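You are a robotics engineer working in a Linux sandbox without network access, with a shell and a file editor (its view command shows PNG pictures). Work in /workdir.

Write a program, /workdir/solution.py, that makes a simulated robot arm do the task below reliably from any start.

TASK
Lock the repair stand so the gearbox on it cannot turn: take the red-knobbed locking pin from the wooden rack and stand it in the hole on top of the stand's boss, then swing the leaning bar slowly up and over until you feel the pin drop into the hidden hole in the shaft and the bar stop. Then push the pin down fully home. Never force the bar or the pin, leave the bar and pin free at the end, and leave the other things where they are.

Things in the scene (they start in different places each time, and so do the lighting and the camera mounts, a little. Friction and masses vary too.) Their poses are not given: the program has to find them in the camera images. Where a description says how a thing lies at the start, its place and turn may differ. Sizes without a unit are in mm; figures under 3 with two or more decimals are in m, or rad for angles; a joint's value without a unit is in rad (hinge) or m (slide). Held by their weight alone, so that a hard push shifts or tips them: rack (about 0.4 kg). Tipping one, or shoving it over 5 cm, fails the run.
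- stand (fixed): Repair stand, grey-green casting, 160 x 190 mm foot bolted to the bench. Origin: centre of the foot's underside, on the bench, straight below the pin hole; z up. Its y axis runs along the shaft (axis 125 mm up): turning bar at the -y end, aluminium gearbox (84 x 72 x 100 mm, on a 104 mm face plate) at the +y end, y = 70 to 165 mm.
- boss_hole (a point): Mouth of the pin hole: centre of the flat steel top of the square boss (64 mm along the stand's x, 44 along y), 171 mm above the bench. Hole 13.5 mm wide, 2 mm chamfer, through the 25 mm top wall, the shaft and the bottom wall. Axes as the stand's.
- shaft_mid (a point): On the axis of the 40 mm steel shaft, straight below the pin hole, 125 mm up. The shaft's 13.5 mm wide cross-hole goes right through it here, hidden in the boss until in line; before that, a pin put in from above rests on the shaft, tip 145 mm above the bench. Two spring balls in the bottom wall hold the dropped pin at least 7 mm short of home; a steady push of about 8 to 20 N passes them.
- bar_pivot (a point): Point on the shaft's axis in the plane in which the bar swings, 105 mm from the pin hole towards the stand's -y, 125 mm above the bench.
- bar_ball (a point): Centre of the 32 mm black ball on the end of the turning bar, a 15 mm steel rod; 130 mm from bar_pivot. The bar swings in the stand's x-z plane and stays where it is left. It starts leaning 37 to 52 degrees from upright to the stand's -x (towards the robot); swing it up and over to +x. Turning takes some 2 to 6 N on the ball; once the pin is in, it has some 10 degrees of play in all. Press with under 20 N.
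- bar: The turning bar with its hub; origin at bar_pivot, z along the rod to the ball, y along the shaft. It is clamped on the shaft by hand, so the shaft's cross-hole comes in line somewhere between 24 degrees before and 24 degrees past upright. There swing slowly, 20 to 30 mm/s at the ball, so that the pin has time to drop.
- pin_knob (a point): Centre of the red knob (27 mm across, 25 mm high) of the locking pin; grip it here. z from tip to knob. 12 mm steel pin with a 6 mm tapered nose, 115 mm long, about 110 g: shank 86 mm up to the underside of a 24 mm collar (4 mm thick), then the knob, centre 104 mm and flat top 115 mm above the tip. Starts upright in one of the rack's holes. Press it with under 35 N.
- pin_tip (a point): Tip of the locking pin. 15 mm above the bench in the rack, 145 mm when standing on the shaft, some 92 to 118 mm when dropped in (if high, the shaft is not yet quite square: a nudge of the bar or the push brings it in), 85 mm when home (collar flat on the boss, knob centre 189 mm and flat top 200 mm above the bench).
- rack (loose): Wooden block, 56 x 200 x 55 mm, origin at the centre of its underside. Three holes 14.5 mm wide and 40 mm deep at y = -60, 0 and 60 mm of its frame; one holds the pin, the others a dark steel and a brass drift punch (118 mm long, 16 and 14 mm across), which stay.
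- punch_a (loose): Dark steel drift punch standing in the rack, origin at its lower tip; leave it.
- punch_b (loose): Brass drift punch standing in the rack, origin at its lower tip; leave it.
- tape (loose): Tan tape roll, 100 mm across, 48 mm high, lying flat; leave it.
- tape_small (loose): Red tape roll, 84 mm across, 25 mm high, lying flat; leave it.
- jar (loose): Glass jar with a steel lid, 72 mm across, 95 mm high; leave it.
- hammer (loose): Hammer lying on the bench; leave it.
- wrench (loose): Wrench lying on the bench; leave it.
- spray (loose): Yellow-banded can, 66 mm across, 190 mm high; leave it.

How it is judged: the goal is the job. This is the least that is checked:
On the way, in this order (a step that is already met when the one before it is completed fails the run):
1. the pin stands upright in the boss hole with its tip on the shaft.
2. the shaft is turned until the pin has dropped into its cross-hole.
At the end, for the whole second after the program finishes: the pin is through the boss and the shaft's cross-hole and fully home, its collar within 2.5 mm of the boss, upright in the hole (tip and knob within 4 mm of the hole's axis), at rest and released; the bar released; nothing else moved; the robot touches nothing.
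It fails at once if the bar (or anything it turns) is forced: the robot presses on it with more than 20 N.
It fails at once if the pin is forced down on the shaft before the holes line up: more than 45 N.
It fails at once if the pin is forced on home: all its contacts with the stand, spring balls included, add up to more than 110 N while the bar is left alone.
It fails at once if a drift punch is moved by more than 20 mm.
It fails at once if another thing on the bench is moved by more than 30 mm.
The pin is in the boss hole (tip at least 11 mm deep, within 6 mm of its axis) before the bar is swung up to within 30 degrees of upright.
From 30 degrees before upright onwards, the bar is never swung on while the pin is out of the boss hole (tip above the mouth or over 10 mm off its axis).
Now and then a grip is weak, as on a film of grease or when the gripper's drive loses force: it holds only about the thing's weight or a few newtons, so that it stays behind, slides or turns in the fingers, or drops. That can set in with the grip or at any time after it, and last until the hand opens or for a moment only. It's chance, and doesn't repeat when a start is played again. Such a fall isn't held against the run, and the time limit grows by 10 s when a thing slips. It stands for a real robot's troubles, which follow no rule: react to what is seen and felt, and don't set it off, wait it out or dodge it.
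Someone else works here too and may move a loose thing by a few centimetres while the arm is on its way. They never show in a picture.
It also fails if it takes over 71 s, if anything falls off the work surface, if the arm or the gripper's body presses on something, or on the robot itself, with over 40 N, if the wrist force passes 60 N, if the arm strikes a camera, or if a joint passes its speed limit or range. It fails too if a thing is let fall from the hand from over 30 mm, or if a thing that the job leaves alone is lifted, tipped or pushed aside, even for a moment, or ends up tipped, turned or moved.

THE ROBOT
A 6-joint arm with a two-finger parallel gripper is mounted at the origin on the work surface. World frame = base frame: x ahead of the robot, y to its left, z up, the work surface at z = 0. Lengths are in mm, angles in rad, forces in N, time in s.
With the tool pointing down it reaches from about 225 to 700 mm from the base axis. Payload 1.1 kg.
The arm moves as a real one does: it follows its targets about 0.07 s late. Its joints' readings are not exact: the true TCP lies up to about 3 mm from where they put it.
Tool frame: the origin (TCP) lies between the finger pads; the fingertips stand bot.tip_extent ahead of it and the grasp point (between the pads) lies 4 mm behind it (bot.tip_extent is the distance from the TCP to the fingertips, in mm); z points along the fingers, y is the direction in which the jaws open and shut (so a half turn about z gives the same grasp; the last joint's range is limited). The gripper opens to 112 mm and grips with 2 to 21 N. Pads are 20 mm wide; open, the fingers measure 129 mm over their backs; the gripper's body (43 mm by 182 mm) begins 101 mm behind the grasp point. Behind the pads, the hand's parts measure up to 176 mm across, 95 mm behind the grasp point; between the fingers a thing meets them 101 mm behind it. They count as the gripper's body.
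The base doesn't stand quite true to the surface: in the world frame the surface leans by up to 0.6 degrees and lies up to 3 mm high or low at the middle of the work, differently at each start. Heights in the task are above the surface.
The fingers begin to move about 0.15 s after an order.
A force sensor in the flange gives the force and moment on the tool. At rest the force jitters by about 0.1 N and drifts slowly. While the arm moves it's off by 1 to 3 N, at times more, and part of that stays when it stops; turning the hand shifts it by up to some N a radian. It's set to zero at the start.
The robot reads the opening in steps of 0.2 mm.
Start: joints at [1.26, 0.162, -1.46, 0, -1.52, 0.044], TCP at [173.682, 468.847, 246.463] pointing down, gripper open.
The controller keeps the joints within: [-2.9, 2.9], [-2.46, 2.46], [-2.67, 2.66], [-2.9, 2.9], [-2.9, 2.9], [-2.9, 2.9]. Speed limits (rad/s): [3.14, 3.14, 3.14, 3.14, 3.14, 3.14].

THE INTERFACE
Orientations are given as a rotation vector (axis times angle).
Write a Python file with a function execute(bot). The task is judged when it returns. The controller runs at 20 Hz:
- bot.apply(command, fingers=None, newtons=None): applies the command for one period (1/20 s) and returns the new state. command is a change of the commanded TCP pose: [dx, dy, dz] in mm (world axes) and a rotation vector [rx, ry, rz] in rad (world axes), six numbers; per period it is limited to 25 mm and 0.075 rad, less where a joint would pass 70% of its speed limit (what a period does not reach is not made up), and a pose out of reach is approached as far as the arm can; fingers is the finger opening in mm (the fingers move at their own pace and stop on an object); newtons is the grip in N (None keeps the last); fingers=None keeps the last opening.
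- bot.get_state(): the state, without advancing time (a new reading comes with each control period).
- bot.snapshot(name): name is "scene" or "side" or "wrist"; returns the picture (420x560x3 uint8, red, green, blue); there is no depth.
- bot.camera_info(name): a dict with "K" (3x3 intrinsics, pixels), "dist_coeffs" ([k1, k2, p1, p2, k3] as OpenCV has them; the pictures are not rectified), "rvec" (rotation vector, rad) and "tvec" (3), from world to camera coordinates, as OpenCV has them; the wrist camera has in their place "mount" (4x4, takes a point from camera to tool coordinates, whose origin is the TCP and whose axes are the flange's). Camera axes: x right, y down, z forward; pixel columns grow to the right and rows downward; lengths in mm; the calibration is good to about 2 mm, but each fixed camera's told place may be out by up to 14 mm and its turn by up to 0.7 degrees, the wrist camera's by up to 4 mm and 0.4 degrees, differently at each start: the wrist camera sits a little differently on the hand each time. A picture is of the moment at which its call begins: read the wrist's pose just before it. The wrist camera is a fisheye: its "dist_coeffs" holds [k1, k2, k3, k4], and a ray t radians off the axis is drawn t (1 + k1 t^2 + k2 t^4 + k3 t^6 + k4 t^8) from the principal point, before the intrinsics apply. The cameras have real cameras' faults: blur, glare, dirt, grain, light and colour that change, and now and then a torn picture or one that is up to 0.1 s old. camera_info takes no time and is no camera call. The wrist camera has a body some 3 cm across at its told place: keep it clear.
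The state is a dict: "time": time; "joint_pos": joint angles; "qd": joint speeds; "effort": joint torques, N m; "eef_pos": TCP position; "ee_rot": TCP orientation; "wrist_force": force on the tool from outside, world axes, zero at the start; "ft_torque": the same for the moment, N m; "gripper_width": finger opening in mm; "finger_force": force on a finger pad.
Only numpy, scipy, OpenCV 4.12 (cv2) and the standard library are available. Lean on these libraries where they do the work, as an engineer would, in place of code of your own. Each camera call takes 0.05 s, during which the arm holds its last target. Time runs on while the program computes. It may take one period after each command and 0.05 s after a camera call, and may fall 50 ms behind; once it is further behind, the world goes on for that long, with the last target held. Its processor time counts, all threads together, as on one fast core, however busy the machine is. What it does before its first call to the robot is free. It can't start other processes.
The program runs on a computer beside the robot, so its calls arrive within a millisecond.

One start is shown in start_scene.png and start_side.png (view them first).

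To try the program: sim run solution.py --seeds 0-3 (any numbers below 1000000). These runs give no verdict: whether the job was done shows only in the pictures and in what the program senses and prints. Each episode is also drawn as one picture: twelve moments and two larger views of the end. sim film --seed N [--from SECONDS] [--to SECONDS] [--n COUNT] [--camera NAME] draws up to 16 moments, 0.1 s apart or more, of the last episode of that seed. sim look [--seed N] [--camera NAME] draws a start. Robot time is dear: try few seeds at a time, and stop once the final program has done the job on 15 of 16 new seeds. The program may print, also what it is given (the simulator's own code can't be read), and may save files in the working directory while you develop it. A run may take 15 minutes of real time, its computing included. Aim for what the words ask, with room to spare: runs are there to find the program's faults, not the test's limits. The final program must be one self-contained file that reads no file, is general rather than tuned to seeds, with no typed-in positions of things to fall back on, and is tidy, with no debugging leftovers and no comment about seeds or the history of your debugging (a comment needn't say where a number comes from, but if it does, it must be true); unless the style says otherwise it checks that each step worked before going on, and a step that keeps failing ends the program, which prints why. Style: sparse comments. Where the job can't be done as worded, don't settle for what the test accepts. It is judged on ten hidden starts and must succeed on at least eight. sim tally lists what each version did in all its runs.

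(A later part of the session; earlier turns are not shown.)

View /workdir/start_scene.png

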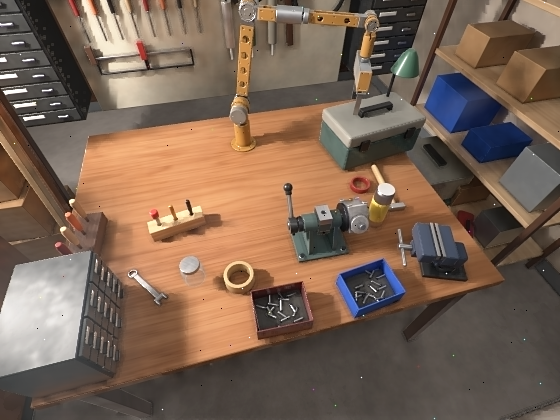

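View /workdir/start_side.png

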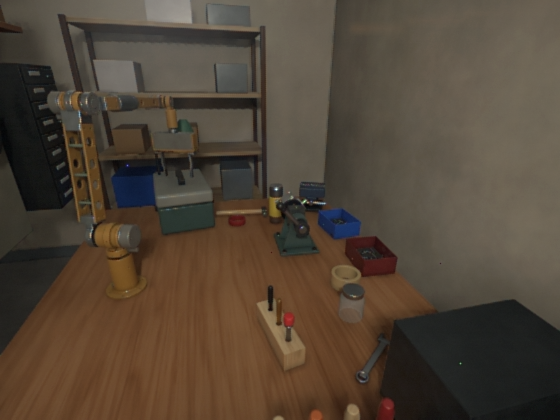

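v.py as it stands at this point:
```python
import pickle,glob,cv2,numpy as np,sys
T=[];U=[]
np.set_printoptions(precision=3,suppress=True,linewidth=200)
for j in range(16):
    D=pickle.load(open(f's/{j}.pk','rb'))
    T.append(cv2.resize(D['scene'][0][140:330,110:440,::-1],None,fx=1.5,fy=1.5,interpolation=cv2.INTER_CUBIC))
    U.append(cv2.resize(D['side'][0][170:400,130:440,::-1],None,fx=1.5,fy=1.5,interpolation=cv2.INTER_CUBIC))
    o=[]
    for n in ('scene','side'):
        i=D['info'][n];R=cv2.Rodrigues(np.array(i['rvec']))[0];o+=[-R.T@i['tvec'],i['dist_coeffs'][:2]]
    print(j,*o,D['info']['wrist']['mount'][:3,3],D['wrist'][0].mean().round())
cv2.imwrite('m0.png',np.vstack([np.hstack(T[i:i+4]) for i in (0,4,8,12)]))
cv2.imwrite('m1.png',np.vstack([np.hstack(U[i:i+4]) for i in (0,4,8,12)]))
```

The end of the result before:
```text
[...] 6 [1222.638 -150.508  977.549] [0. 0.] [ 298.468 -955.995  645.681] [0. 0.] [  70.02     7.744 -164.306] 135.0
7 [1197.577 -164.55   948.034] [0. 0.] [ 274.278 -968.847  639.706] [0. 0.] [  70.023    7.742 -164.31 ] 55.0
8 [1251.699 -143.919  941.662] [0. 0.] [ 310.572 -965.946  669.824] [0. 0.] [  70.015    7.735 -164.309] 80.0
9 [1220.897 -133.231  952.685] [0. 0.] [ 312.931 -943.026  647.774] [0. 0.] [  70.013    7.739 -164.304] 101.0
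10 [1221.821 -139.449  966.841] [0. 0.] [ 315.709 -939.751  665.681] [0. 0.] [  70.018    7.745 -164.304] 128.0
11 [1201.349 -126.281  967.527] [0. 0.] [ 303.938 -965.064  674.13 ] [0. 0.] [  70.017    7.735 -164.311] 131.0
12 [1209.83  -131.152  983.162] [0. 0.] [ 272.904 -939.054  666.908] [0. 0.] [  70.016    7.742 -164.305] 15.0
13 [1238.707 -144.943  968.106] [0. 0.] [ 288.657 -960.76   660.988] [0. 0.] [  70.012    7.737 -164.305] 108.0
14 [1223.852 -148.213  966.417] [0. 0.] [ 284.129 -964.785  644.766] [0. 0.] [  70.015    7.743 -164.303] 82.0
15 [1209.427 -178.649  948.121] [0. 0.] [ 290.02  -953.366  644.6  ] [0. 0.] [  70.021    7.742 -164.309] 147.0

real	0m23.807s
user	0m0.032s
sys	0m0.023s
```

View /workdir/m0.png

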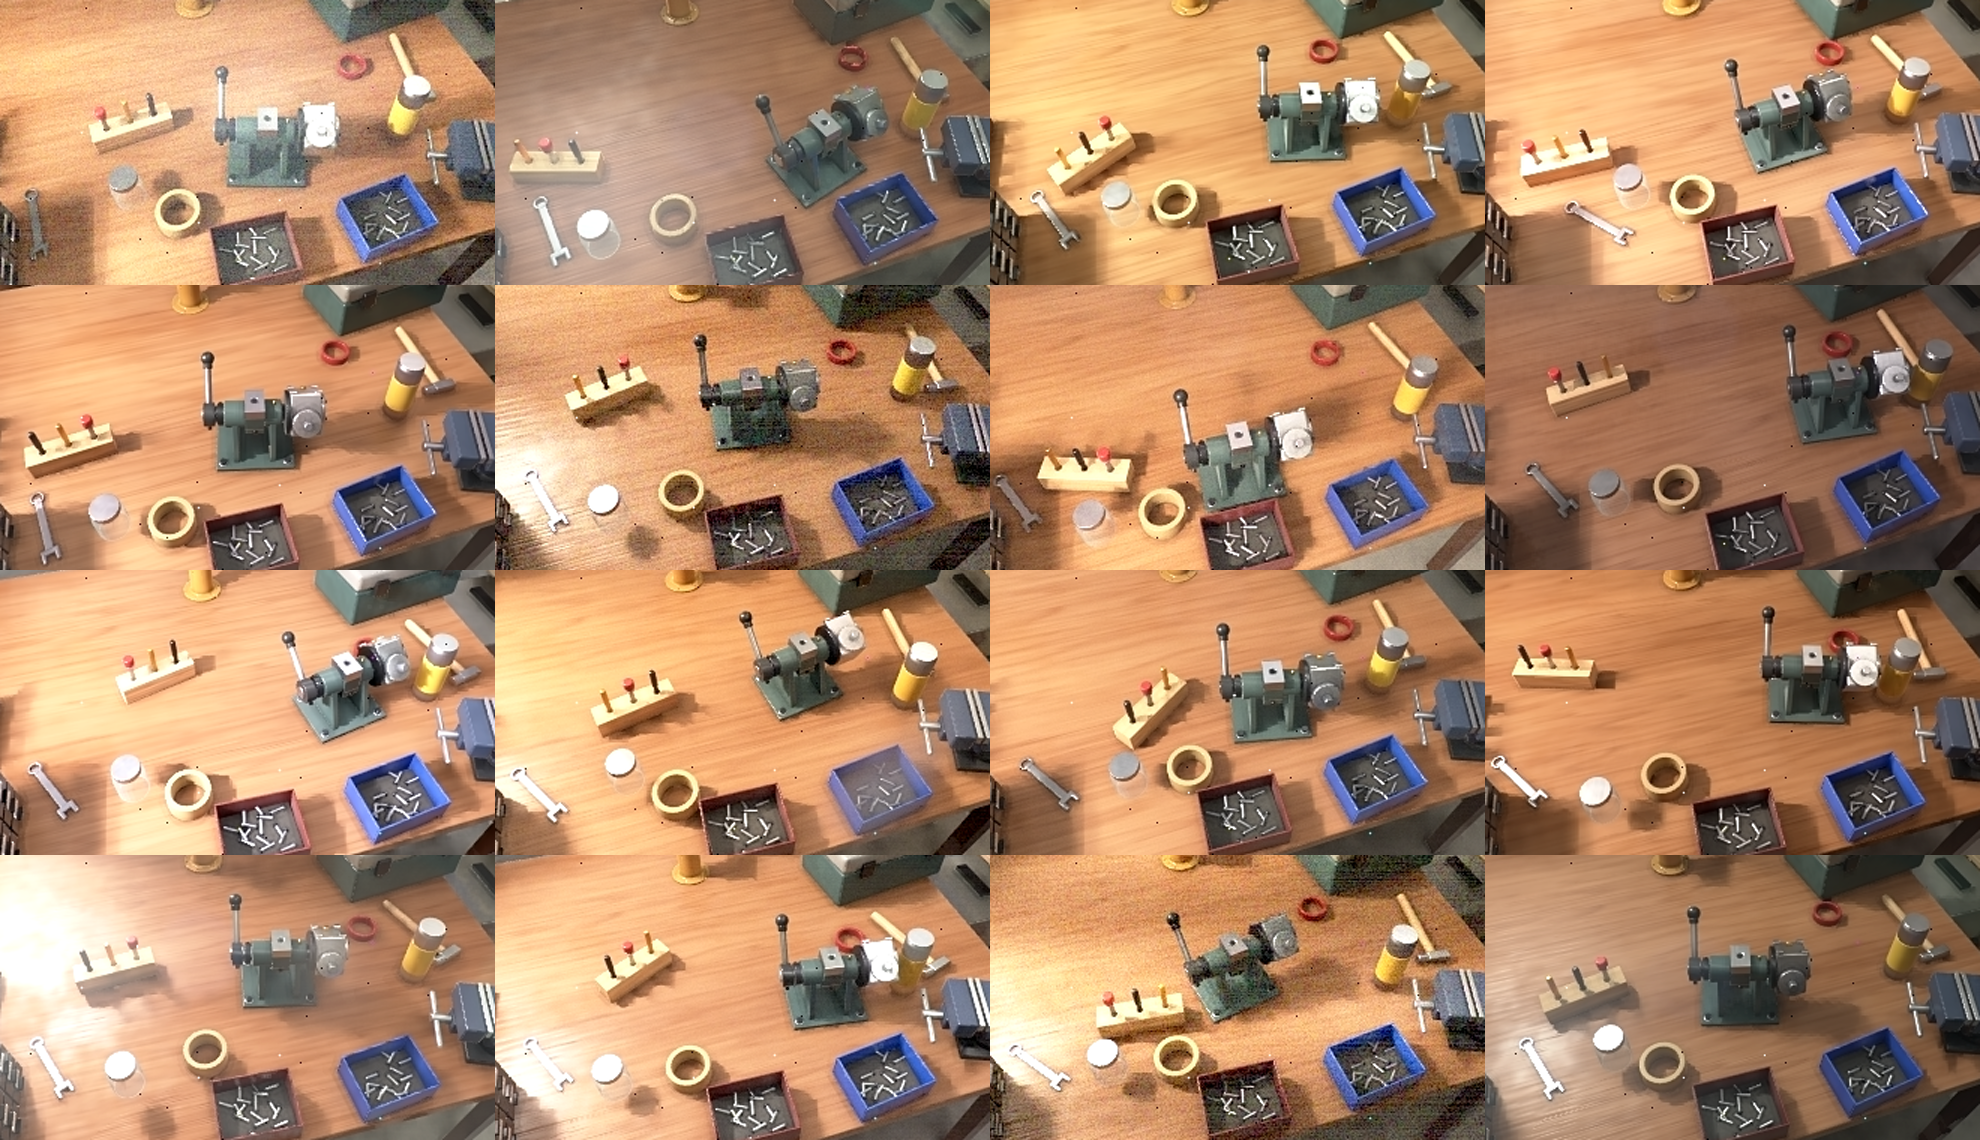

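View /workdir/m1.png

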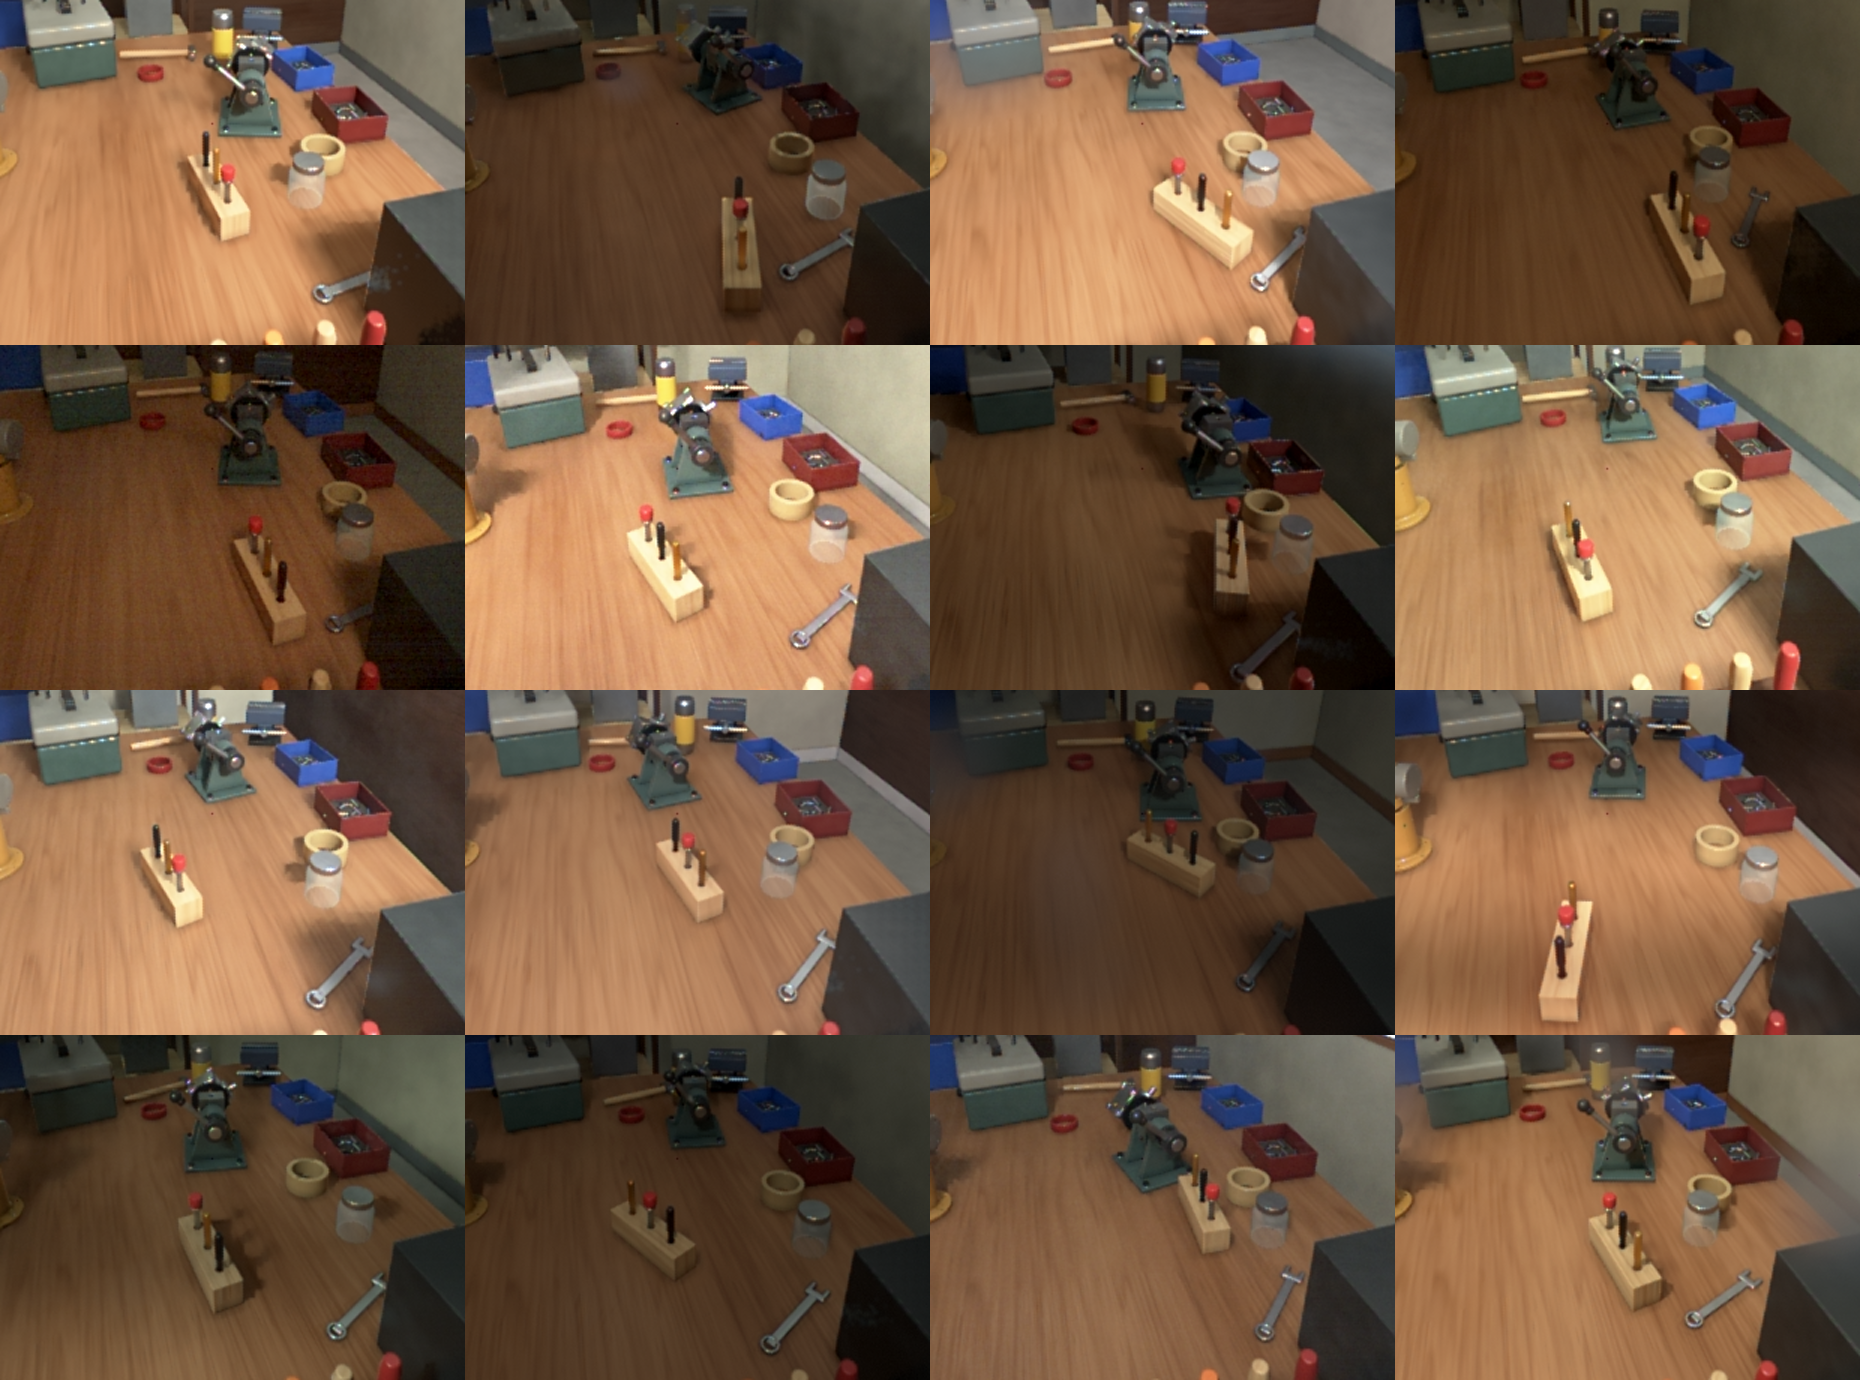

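```bash
cd /workdir; cat > vis.py <<'E'
import cv2
import numpy as np
from scipy import ndimage, optimize
from scipy.spatial.transform import Rotation

cv2.setNumThreads(1)

REACH = (225.0, 700.0)
BOSS_Z, SHAFT_Z, BAR_Y, BAR_LENGTH, BALL_R = 171.0, 125.0, -105.0, 130.0, 16.0
KNOB_R, KNOB_UP, PIN_LENGTH = 13.5, 104.0, 115.0
TIP_IN_RACK, TIP_ON_SHAFT, TIP_HOME = 15.0, 145.0, 85.0


class View:
    """A picture with the pose and optics of the camera that took it."""

    def __init__(self, image, info, tool=None):
        self.image = image
        self.K = np.array(info["K"], float)
        self.dist = np.array(info["dist_coeffs"], float)
        self.fisheye = tool is not None
        if self.fisheye:
            self.tcp, self.tool = tool
            mount = np.array(info["mount"], float)
            self.R = self.tool @ mount[:3, :3]
            self.eye = self.tcp + self.tool @ mount[:3, 3]
        else:
            self.R = Rotation.from_rotvec(np.ravel(info["rvec"])).as_matrix().T
            self.eye = -self.R @ np.ravel(info["tvec"])

    def project(self, points):
        points = np.asarray(points, float)
        c = (points.reshape(-1, 3) - self.eye) @ self.R
        if self.fisheye:
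            r = np.hypot(c[:, 0], c[:, 1]) + 1e-9
            t = np.minimum(np.arctan2(r, c[:, 2]), 0.85)
            xy = c[:, :2] * (t * np.polyval([*self.dist[::-1], 1], t * t) / r)[:, None]
        else:
            xy = c[:, :2] / np.maximum(c[:, 2:], 1)
            if self.dist.any():
                xy = cv2.projectPoints(c, np.zeros(3), np.zeros(3), np.eye(3), self.dist)[0][:, 0]
        return (xy * self.K.diagonal()[:2] + self.K[:2, 2]).reshape(points.shape[:-1] + (2,))

    def ray(self, pixel):
        undistort = cv2.fisheye.undistortPoints if self.fisheye else cv2.undistortPoints
        xy = undistort(np.array(pixel, float).reshape(1, 1, 2), self.K, self.dist).ravel()
        return unit(self.R @ [*xy, 1])

    def on_level(self, pixel, z):
        ray = self.ray(pixel)
        return self.eye + ray * (z - self.eye[2]) / ray[2]

    def pixels_per_mm(self, point):
        return np.linalg.norm(self.project(point + self.R[:, 0]) - self.project(point))


def unit(v):
    return np.asarray(v, float) / np.linalg.norm(v)


def turn_z(angle):
    return Rotation.from_rotvec([0, 0, angle]).as_matrix()


def sample(image, pixels):
    """Bilinear samples of an image at an array of pixels of any shape."""
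    flat = np.asarray(pixels, np.float32).reshape(-1, 2)
    count = len(flat)
    grid = np.resize(flat, (count // 1024 + 1, 1024, 2))
    out = cv2.remap(image, grid, None, cv2.INTER_LINEAR, borderMode=cv2.BORDER_REPLICATE)
    return out.reshape(-1, *image.shape[2:])[:count].reshape(*pixels.shape[:-1], *image.shape[2:])


def normalised(frames):
    """Median of the frames, scaled so that the exposure doesn't matter."""
    image = np.median(np.array(frames, np.float32), axis=0) if len(frames) != 3 else \
        np.maximum(np.minimum(frames[0], frames[1]), np.minimum(np.maximum(frames[0], frames[1]), frames[2])).astype(np.float32)
    return image / max(float(np.median(image[::8, ::8, 0])), 4.0)


def redness(image):
    r, g, b = cv2.split(cv2.GaussianBlur(image, (0, 0), 0.8))
    return (r - np.maximum(g, b) - np.maximum(g - b, 0)) / (r + 0.15)


def red_blobs(view, level):
    """Red spots as (pixel, area), each cut out at half of its own contrast."""
    red = redness(view.image)
    floor = float(np.median(red[::4, ::4]))
    count, labels, stats, _ = cv2.connectedComponentsWithStats((red > floor + level).astype(np.uint8))
    blobs = []
    for i in range(1, count):
        x, y, w, h, area = stats[i]
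        if area < 8:
            continue
        patch = np.where(labels[y:y + h, x:x + w] == i, red[y:y + h, x:x + w] - floor, 0)
        peak = np.percentile(patch[patch > 0], 85)
        rows, cols = np.nonzero(patch > peak / 2)
        blobs.append((np.array([cols.mean() + x, rows.mean() + y]), len(rows), peak))
    return blobs


def in_reach(point, margin=30):
    return REACH[0] - margin < np.hypot(*point[:2]) < REACH[1] + margin


def knob_spots(view, z):
    spots = []
    for pixel, area, peak in red_blobs(view, 0.10):
        if view.ray(pixel)[2] < -0.1:
            point = view.on_level(pixel, z)
            size = area / (2 * KNOB_R * view.pixels_per_mm(point)) ** 2
            if in_reach(point) and 0.3 < size < 2.0:
                spots.append((point, size, peak))
    return spots


def ball_in_stand(lean):
    return np.array([BAR_LENGTH * np.sin(lean), BAR_Y, SHAFT_Z + BAR_LENGTH * np.cos(lean)])


def find_stand_roughly(view):
    """Position and yaw of the stand: a green casting, a grey gearbox and a dark ball on wood."""
    r, g, b = cv2.split(cv2.GaussianBlur(view.image, (0, 0), 1.0))
    cool = (g - r) / (g + r + 0.1)
    wood = np.median(sample(cool, view.project([[x, y, 0] for x in range(250, 600, 25) for y in range(-300, 300, 25)])))
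    green = np.clip((cool - wood) / 0.25, 0, 1)
    bare = np.clip((cool - wood) / 0.12, 0, 1)
    dark = np.clip(2 * (1 - r / cv2.GaussianBlur(r, (0, 0), 6)), 0, 1)
    foot = [[x, y, 12] for x in (-60, 0, 60) for y in (-55, 0, 55)]
    housing = [[0, -55, 150], [0, -35, 150], [0, 40, 150], [0, 0, 70]]
    gearbox = [[x, y, 160] for x in (-25, 25) for y in (100, 150)]
    around = [[x, y, 0] for x, y in ((115, -60), (115, 0), (115, 60), (60, -110), (0, -110), (-60, -110), (60, 110))]
    balls = [ball_in_stand(a) for a in np.radians([-52, -47, -42, -37])]

    def best(xs, ys, yaws):
        origins = np.array([[x, y, 0] for x in xs for y in ys if in_reach((x, y), 0)], float)[:, None]
        found = []
        for yaw in yaws:
            def at(feature, points):
                return sample(feature, view.project(origins + np.array(points) @ turn_z(yaw).T))
            score = (at(green, foot + housing).mean(1) + 0.4 * at(bare, gearbox).mean(1)
                     - 0.7 * at(bare, around).mean(1) + 0.7 * at(dark, balls).max(1))
            found.append((score.max(), origins[score.argmax(), 0], yaw))
        return max(found, key=lambda f: f[0])

    _, origin, yaw = best(np.arange(200, 700, 16), np.arange(-500, 500, 16), np.radians(np.arange(-48, 49, 8)))
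    steps = np.arange(-24, 25, 4)
    return best(origin[0] + steps, origin[1] + steps, yaw + np.radians(np.arange(-14, 15, 2)))
E
cat > v.py <<'E'
import pickle,time
from vis import *
np.set_printoptions(precision=2,suppress=True,linewidth=200)
T=[]
for j in range(16):
    D=pickle.load(open(f's/{j}.pk','rb'))
    t=time.process_time()
    V=[View(normalised(D[n]),D['info'][n]) for n in ('scene','side')]
    sc,o,yaw=find_stand_roughly(V[0])
    print(j,round(sc,2),o,np.degrees(yaw).round(),round(time.process_time()-t,2))
    for v in V: print('    ',[(p[:2].round().tolist(),round(float(s),2),round(float(k),2)) for p,s,k in knob_spots(v,119)])
    im=cv2.resize(D['scene'][0][140:330,110:440,::-1],None,fx=1.5,fy=1.5,interpolation=cv2.INTER_CUBIC)
    for p in V[0].project(o+np.array([[0,0,171],ball_in_stand(-.78)]+[[x,y,12] for x in(-80,80) for y in (-80,80)])@turn_z(yaw).T):
        cv2.circle(im,tuple(((p-[110,140]+.5)*1.5-.5).round().astype(int)),2,(0,255,0),-1)
    T.append(im)
cv2.imwrite('m0.png',np.vstack([np.hstack(T[i:i+4]) for i in (0,4,8,12)]))
E
python3 v.py
```

View /workdir/m0.png

```text
0 1.51 [624.  56.   0.] -20.0 0.04
     [([2.0, 321.0], 0.43, 0.11), ([-43.0, -211.0], 1.64, 0.12), ([-54.0, -324.0], 1.17, 0.11), ([98.0, 255.0], 0.39, 0.11), ([135.0, 311.0], 0.35, 0.11), ([146.0, 254.0], 0.46, 0.11), ([44.0, -306.0], 0.81, 0.11), ([22.0, -423.0], 0.82, 0.11), ([-24.0, -626.0], 0.47, 0.12), ([13.0, -600.0], 0.46, 0.11), ([41.0, -491.0], 0.41, 0.11), ([44.0, -651.0], 0.73, 0.12), ([454.0, -310.0], 1.13, 0.36), ([401.0, -510.0], 0.44, 0.11), ([552.0, -203.0], 0.63, 0.12), ([683.0, -164.0], 0.32, 0.11)]
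     [([-201.0, 659.0], 0.53, 0.12), ([-348.0, 600.0], 1.57, 0.16), ([571.0, 447.0], 0.54, 0.11), ([-292.0, 488.0], 0.94, 0.11), ([-10.0, 438.0], 0.38, 0.17), ([-417.0, 392.0], 1.07, 0.15), ([-233.0, 345.0], 0.35, 0.12), ([-257.0, 297.0], 0.41, 0.11), ([451.0, -211.0], 0.53, 0.14), ([470.0, -318.0], 0.96, 0.53)]
1 1.46 [676. 176.   0.] 26.0 0.04
     []
     [([-176.0, 566.0], 0.86, 0.19), ([488.0, -485.0], 0.54, 0.18)]
2 1.87 [608. 184.   0.] -16.0 0.04
     [([48.0, 298.0], 0.43, 0.1), ([54.0, 262.0], 0.34, 0.1), ([601.0, 389.0], 1.12, 0.11), ([521.0, -282.0], 0.81, 0.48), ([632.0, 34.0], 1.24, 0.1), ([554.0, -334.0], 0.31, 0.15), ([667.0, 42.0], 0.43, 0.1)]
     [([597.0, 272.0], 0.38, 0.14), ([728.0, 38.0], 0.46, 0.14), ([529.0, -291.0], 1.04, 0.51), ([556.0, -348.0], 0.39, 0.15)]
3 1.71 [620. 128.   0.] 4.0 0.04
     [([595.0, 329.0], 0.56, 0.16), ([551.0, -448.0], 0.73, 0.39)]
     [([-162.0, 494.0], 0.47, 0.37), ([-466.0, 512.0], 0.87, 0.2), ([-154.0, 365.0], 0.37, 0.12)]
4 1.85 [584.  44.   0.] -14.0 0.04
     [([134.0, -146.0], 0.45, 0.1), ([187.0, -90.0], 0.53, 0.1), ([316.0, 239.0], 0.42, 0.1), ([536.0, 376.0], 0.99, 0.15), ([573.0, 287.0], 0.36, 0.11), ([487.0, -335.0], 0.89, 0.46), ([582.0, 50.0], 0.35, 0.12), ([587.0, -83.0], 1.18, 0.11), ([691.0, 233.0], 0.86, 0.1)]
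     [([715.0, 44.0], 1.38, 0.19), ([572.0, 108.0], 0.38, 0.3), ([529.0, 112.0], 0.45, 0.17), ([505.0, -336.0], 1.1, 0.6), ([506.0, -480.0], 0.66, 0.4)]
5 1.82 [564.  32.   0.] -8.0 0.04
     [([-710.0, 143.0], 0.74, 0.23), ([31.0, 597.0], 0.34, 0.15), ([30.0, 200.0], 0.56, 0.11), ([186.0, 189.0], 1.7, 0.12), ([260.0, 255.0], 0.62, 0.11), ([257.0, 74.0], 0.39, 0.11), ([341.0, 301.0], 0.48, 0.11), ([397.0, 472.0], 1.42, 0.21), ([417.0, 393.0], 0.67, 0.14), ([315.0, -174.0], 1.48, 0.12), ([456.0, 411.0], 0.58, 0.11), ([375.0, -39.0], 0.65, 0.15), ([234.0, -644.0], 0.42, 0.12), ([379.0, -241.0], 1.3, 0.37), ([339.0, -491.0], 1.97, 0.11), ([451.0, 71.0], 0.4, 0.11), ([352.0, -451.0], 1.19, 0.11), ([311.0, -640.0], 1.13, 0.11), ([376.0, -340.0], 0.42, 0.11), ([338.0, -597.0], 0.35, 0.11), ([561.0, 235.0], 0.51, 0.11), ([558.0, 49.0], 0.61, 0.17), ([603.0, 221.0], 0.38, 0.11), ([564.0, -63.0], 0.8, 0.22), ([521.0, -265.0], 0.32, 0.12), ([670.0, 223.0], 1.4, 0.11), ([545.0, -243.0], 0.49, 0.13), ([546.0, -336.0], 0.71, 0.19), ([697.0, 123.0], 0.66, 0.14)]
     [([500.0, 431.0], 0.52, 0.11), ([592.0, 226.0], 0.52, 0.19), ([-45.0, 383.0], 0.43, 0.11), ([535.0, 84.0], 1.89, 0.15), ([-2.0, 318.0], 0.42, 0.1), ([14.0, 229.0], 0.37, 0.13), ([331.0, -45.0], 0.99, 0.11), ([292.0, -168.0], 0.33, 0.11), ([376.0, -228.0], 1.15, 0.52), ([297.0, -222.0], 0.35, 0.1), ([419.0, -298.0], 1.11, 0.11), ([563.0, -341.0], 0.6, 0.12), ([393.0, -285.0], 0.4, 0.14), ([297.0, -368.0], 0.63, 0.11), ([335.0, -412.0], 0.52, 0.11), ([357.0, -482.0], 0.43, 0.12), ([-152.0, -369.0], 1.01, 0.15), ([379.0, -606.0], 0.49, 0.13)]
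6 1.78 [696.   4.   0.] -8.0 0.03
     [([103.0, 174.0], 1.02, 0.11), ([139.0, 225.0], 0.51, 0.11), ([46.0, -212.0], 0.44, 0.1), ([45.0, -257.0], 0.33, 0.1), ([212.0, 218.0], 0.32, 0.1), ([227.0, 249.0], 0.32, 0.11), ([101.0, -229.0], 0.42, 0.1), ([123.0, -569.0], 0.57, 0.1), ([115.0, -643.0], 0.34, 0.11), ([220.0, -497.0], 0.49, 0.11), ([497.0, 407.0], 0.58, 0.11), ([240.0, -535.0], 0.68, 0.11), ([364.0, -166.0], 0.45, 0.1), ([534.0, 402.0], 0.35, 0.1), ([244.0, -599.0], 0.4, 0.1), ([540.0, 207.0], 0.62, 0.1), ([386.0, -540.0], 0.34, 0.11), ([627.0, -283.0], 1.44, 0.4), ([607.0, -339.0], 0.34, 0.12)]
     [([-168.0, 586.0], 1.09, 0.21), ([375.0, 403.0], 0.72, 0.12), ([-197.0, 468.0], 0.37, 0.22), ([-113.0, 188.0], 0.39, 0.17), ([681.0, -41.0], 1.14, 0.21), ([719.0, -13.0], 0.52, 0.15), ([376.0, -402.0], 0.37, 0.11)]
7 2.0 [608. 272.   0.] -10.0 0.03
     [([347.0, -364.0], 1.43, 0.43)]
     []
8 1.51 [616. 228.   0.] 10.0 0.03
     [([-273.0, -674.0], 1.35, 0.12), ([442.0, 551.0], 1.59, 0.1), ([413.0, -255.0], 0.86, 0.4), ([481.0, -87.0], 0.7, 0.11)]
     [([390.0, -268.0], 1.0, 0.5)]
9 1.77 [528. 204.   0.] 16.0 0.03
     [([-35.0, 257.0], 1.17, 0.11), ([-31.0, -318.0], 0.31, 0.1), ([-26.0, -393.0], 0.38, 0.1), ([225.0, 233.0], 0.51, 0.1), ([450.0, 293.0], 0.61, 0.14), ([494.0, -210.0], 0.76, 0.4), ([659.0, 70.0], 0.58, 0.11), ([700.0, 31.0], 0.52, 0.1)]
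     [([488.0, -217.0], 0.94, 0.53)]
10 1.92 [632. 116.   0.] -14.0 0.04
     [([-12.0, -305.0], 1.69, 0.11), ([138.0, -195.0], 0.47, 0.1), ([134.0, -339.0], 1.8, 0.11), ([220.0, -353.0], 1.15, 0.11), ([546.0, -161.0], 1.04, 0.43)]
     [([-379.0, 615.0], 0.3, 0.15), ([666.0, 297.0], 0.54, 0.36), ([-142.0, 217.0], 0.3, 0.16)]
11 1.95 [556. 208.   0.] -22.0 0.04
     [([394.0, 583.0], 1.38, 0.11), ([356.0, 176.0], 0.33, 0.16), ([326.0, -411.0], 1.07, 0.4), ([315.0, -466.0], 0.33, 0.15), ([444.0, -269.0], 0.45, 0.11), ([475.0, -276.0], 1.17, 0.12), ([643.0, 277.0], 0.9, 0.12)]
     [([501.0, 392.0], 0.5, 0.19), ([549.0, 395.0], 0.32, 0.14), ([339.0, -395.0], 1.04, 0.51), ([321.0, -474.0], 0.65, 0.27)]
12 1.45 [560.  92.   0.] -14.0 0.04
     [([425.0, -240.0], 0.77, 0.23)]
     [([-198.0, 475.0], 0.32, 0.14), ([498.0, -4.0], 0.5, 0.12), ([-360.0, 112.0], 1.17, 0.18)]
13 1.89 [624. 224.   0.] -6.0 0.04
     [([-227.0, 540.0], 0.67, 0.13), ([-226.0, 490.0], 0.62, 0.13), ([-223.0, 96.0], 0.42, 0.13), ([-32.0, -569.0], 0.44, 0.1), ([399.0, -224.0], 0.77, 0.39), ([541.0, -208.0], 1.21, 0.11)]
     []
14 1.67 [560.  28.   0.] 12.0 0.04
     [([-29.0, 215.0], 1.1, 0.12), ([-116.0, -608.0], 1.81, 0.17), ([-35.0, -346.0], 1.4, 0.12), ([118.0, 250.0], 0.46, 0.11), ([-104.0, -637.0], 0.3, 0.13), ([-22.0, -449.0], 1.1, 0.15), ([-26.0, -516.0], 0.58, 0.13), ([38.0, -363.0], 1.02, 0.11), ([14.0, -483.0], 0.77, 0.11), ([261.0, 518.0], 0.36, 0.14), ([196.0, 179.0], 0.32, 0.13), ([209.0, 84.0], 0.56, 0.12), ([260.0, 267.0], 0.69, 0.11), ([296.0, 302.0], 0.45, 0.12), ([324.0, 216.0], 0.74, 0.11), ([251.0, -76.0], 1.07, 0.11), ([287.0, 97.0], 0.4, 0.11), ([296.0, 1.0], 1.21, 0.12), ([416.0, 434.0], 1.11, 0.13), ([168.0, -560.0], 0.43, 0.12), ([170.0, -528.0], 0.35, 0.11), ([462.0, 361.0], 0.76, 0.12), ([539.0, 435.0], 0.74, 0.13), ([473.0, 113.0], 0.65, 0.15), ([577.0, 106.0], 0.34, 0.25), ([700.0, 166.0], 1.95, 0.12), ([591.0, -262.0], 0.81, 0.38), ([705.0, 88.0], 1.36, 0.15), ([719.0,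 25.0], 1.12, 0.12), ([719.0, -64.0], 0.8, 0.12), ([706.0, -110.0], 1.02, 0.15)]
     [([492.0, 361.0], 0.42, 0.11), ([550.0, 240.0], 0.39, 0.19), ([-57.0, 379.0], 1.08, 0.13), ([599.0, 166.0], 0.31, 0.15), ([-250.0, 337.0], 1.77, 0.13), ([467.0, 66.0], 0.4, 0.12), ([581.0, -278.0], 1.22, 0.61), ([493.0, -359.0], 0.45, 0.11), ([522.0, -456.0], 0.33, 0.11), ([-103.0, -472.0], 0.39, 0.11), ([-74.0, -520.0], 0.85, 0.14)]
15 1.72 [588.  44.   0.] -16.0 0.03
     [([-73.0, 533.0], 1.23, 0.12), ([274.0, 233.0], 0.49, 0.1), ([276.0, 173.0], 0.48, 0.1), ([257.0, -47.0], 1.49, 0.1), ([417.0, 564.0], 0.53, 0.1), ([273.0, 34.0], 0.41, 0.1), ([215.0, -256.0], 0.57, 0.1), ([221.0, -216.0], 0.53, 0.1), ([304.0, -45.0], 1.4, 0.11), ([428.0, 433.0], 0.41, 0.1), ([266.0, -136.0], 0.59, 0.1), ([287.0, -245.0], 1.04, 0.11), ([210.0, -634.0], 0.57, 0.1), ([389.0, -49.0], 0.45, 0.1), ([548.0, 444.0], 1.34, 0.1), ([388.0, -100.0], 0.45, 0.1), ([517.0, 133.0], 0.5, 0.1), ([497.0, 10.0], 1.08, 0.11), ([469.0, -249.0], 1.24, 0.33), ([423.0, -575.0], 0.35, 0.11)]
     [([-45.0, 425.0], 0.39, 0.1), ([459.0, -263.0], 0.95, 0.54)]
```

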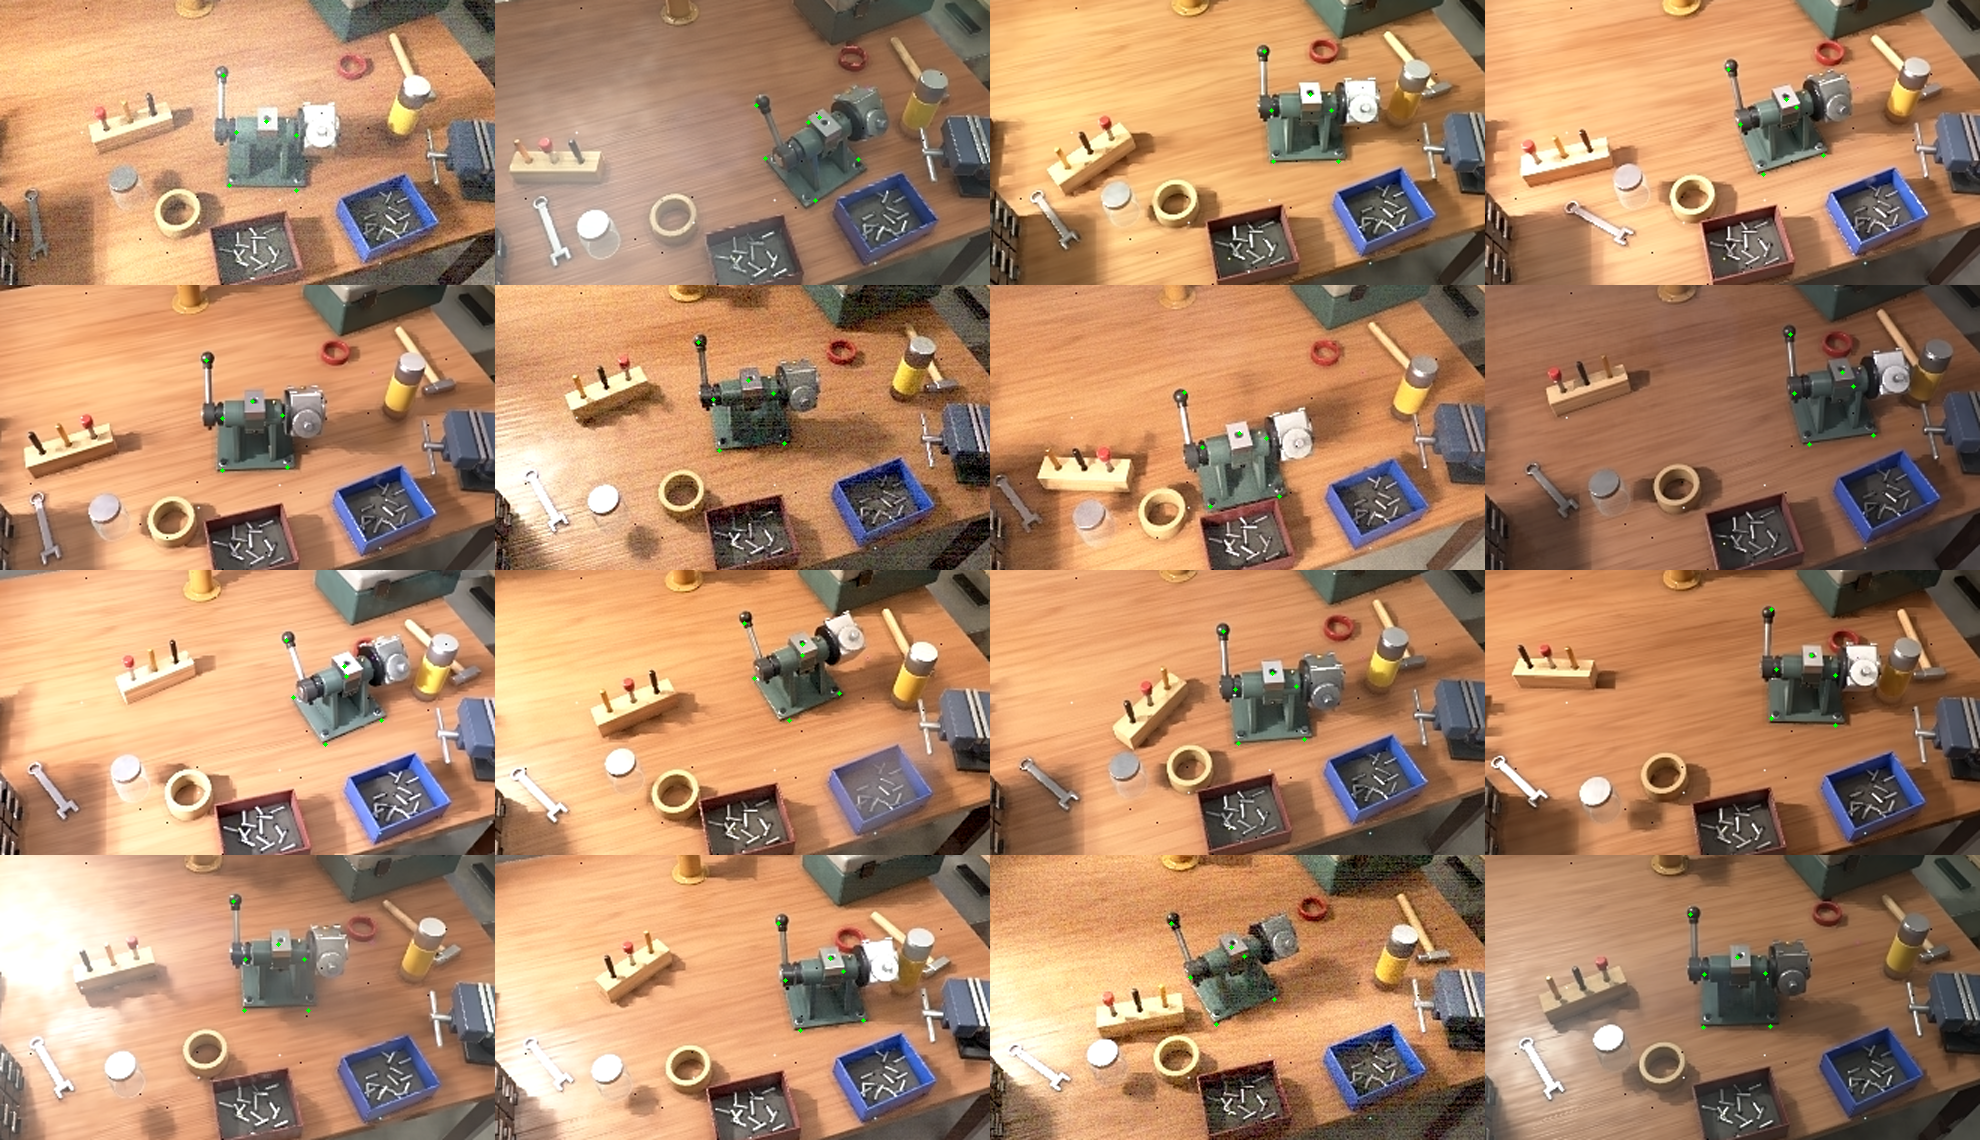

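```bash
cd /workdir; cat > k.py <<'E'
import pickle,glob,numpy as np
from scipy.spatial.transform import Rotation as Ro
from scipy.optimize import least_squares
np.set_printoptions(precision=2,suppress=True,linewidth=200)
L=[s for f in glob.glob('d/a*.pk') for q,s in pickle.load(open(f,'rb'))['log']]
Q=np.array([s['joint_pos'] for s in L]);P=np.array([s['eef_pos'] for s in L])
def fk(p,Q):
    R=Ro.from_rotvec(Q[:,:1]*[0,0,1]);x=R.apply(p[0:3])
    R=R*Ro.from_rotvec(Q[:,1:2]*[0,1,0]);x+=R.apply([p[3],0,p[4]])
    R=R*Ro.from_rotvec(Q[:,2:3]*[0,-1,0])*Ro.from_rotvec(Q[:,3:4]*[0,0,1]);x+=R.apply([p[5],0,p[6]])
    R=R*Ro.from_rotvec(Q[:,4:5]*[0,-1,0]);x+=R.apply([0,0,1])*p[7]
    return x
r=least_squares(lambda p:np.r_[(fk(p,Q)-P).ravel(),1e-4*(p[7]-250)],[0,0,100,0,400,0,400,250]);print(r.x,r.fun.std())
E
python3 k.py
python3 - <<'E'
import re
s=open('/workdir/vis.py').read()
a=s.index('def red_blobs');b=s.index('def in_reach')
s=s[:a]+s[b:]
a=s.index('def knob_spots');b=s.index('def ball_in_stand')
s=s[:a]+'''def red_spots(view, radius):
    """Response to red spots of the given radius in pixels that have no red around them."""
    red = redness(view.image)
    core = cv2.GaussianBlur(red, (0, 0), radius / 2)
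    ring = np.zeros((int(5 * radius) | 1,) * 2, np.uint8)
    cv2.circle(ring, (len(ring) // 2,) * 2, len(ring) // 2, 1)
    return core - cv2.dilate(core, ring)


def find_knob_roughly(views, z):
    """Place at height z where the fixed cameras agree on a red spot."""
    xs, ys = np.arange(0, 730, 4.0), np.arange(-730, 730, 4.0)
    grid = np.stack([*np.meshgrid(xs, ys), np.full((len(ys), len(xs)), z)], -1)
    radius = np.hypot(grid[..., 0], grid[..., 1])
    total = 0
    for view in views:
        size = KNOB_R * view.pixels_per_mm(np.array([np.mean(REACH), 0, z]))
        spots = np.maximum(sample(red_spots(view, size), view.project(grid)), 0)
        total = total + np.sqrt(cv2.GaussianBlur(cv2.dilate(spots, np.ones((9, 9))), (0, 0), 2))
    total[(radius < REACH[0]) | (radius > REACH[1] + 30)] = 0
    best = np.unravel_index(total.argmax(), total.shape)
    t2=total.copy(); t2[np.linalg.norm(grid-grid[best],axis=-1)<70]=0
    return grid[best], total[best], t2.max()


'''+s[b:]
open('/workdir/vis.py','w').write(s)
E
cat > v.py <<'E'
import pickle,time
from vis import *
np.set_printoptions(precision=2,suppress=True,linewidth=200)
for j in range(16):
    D=pickle.load(open(f's/{j}.pk','rb'))
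    t=time.process_time()
    V=[View(normalised(D[n]),D['info'][n]) for n in ('scene','side')]
    print(j,find_knob_roughly(V,119.),time.process_time()-t)
E
python3 v.py
```

```text
[ -0.42 -21.93 196.82   0.37 383.64  -0.05 438.47 306.78] 0.0538473143406348
0 (array([ 464., -314.,  119.]), np.float32(1.0817655), np.float32(0.38733718)) 0.07301297400000006
1 (array([ 516., -410.,  119.]), np.float32(0.9807389), np.float32(0.5300467)) 0.030270974999999978
2 (array([ 524., -286.,  119.]), np.float32(1.2065084), np.float32(0.5249515)) 0.03272083800000003
3 (array([ 544., -454.,  119.]), np.float32(1.0775971), np.float32(0.665117)) 0.02851418299999997
4 (array([ 496., -334.,  119.]), np.float32(1.1860669), np.float32(0.46949032)) 0.02317825699999987
5 (array([ 376., -234.,  119.]), np.float32(1.0862719), np.float32(0.38333115)) 0.023839888000000142
6 (array([ 632., -278.,  119.]), np.float32(1.0929852), np.float32(0.39072767)) 0.03022640600000015
7 (array([ 356., -366.,  119.]), np.float32(1.1482728), np.float32(0.36159122)) 0.02355607599999998
8 (array([ 400., -262.,  119.]), np.float32(1.131326), np.float32(0.47180745)) 0.025169670000000144
9 (array([ 492., -214.,  119.]), np.float32(1.218591), np.float32(0.3948835)) 0.03176118800000016
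10 (array([ 544., -158.,  119.]), np.float32(1.203557), np.float32(0.40460414)) 0.024047998000000126
11 (array([ 336., -402.,  119.]), np.float32(1.0860813), np.float32(0.3635849)) 0.02361434700000009
12 (array([ 412., -234.,  119.]), np.float32(0.99493265), np.float32(0.38940203)) 0.023515137999999824
13 (array([ 400., -226.,  119.]), np.float32(1.2102251), np.float32(0.54551566)) 0.02906883299999996
14 (array([ 584., -270.,  119.]), np.float32(1.2008302), np.float32(0.3533572)) 0.03258921800000003
15 (array([ 460., -254.,  119.]), np.float32(1.0949724), np.float32(0.3371933)) 0.024506418999999946
```

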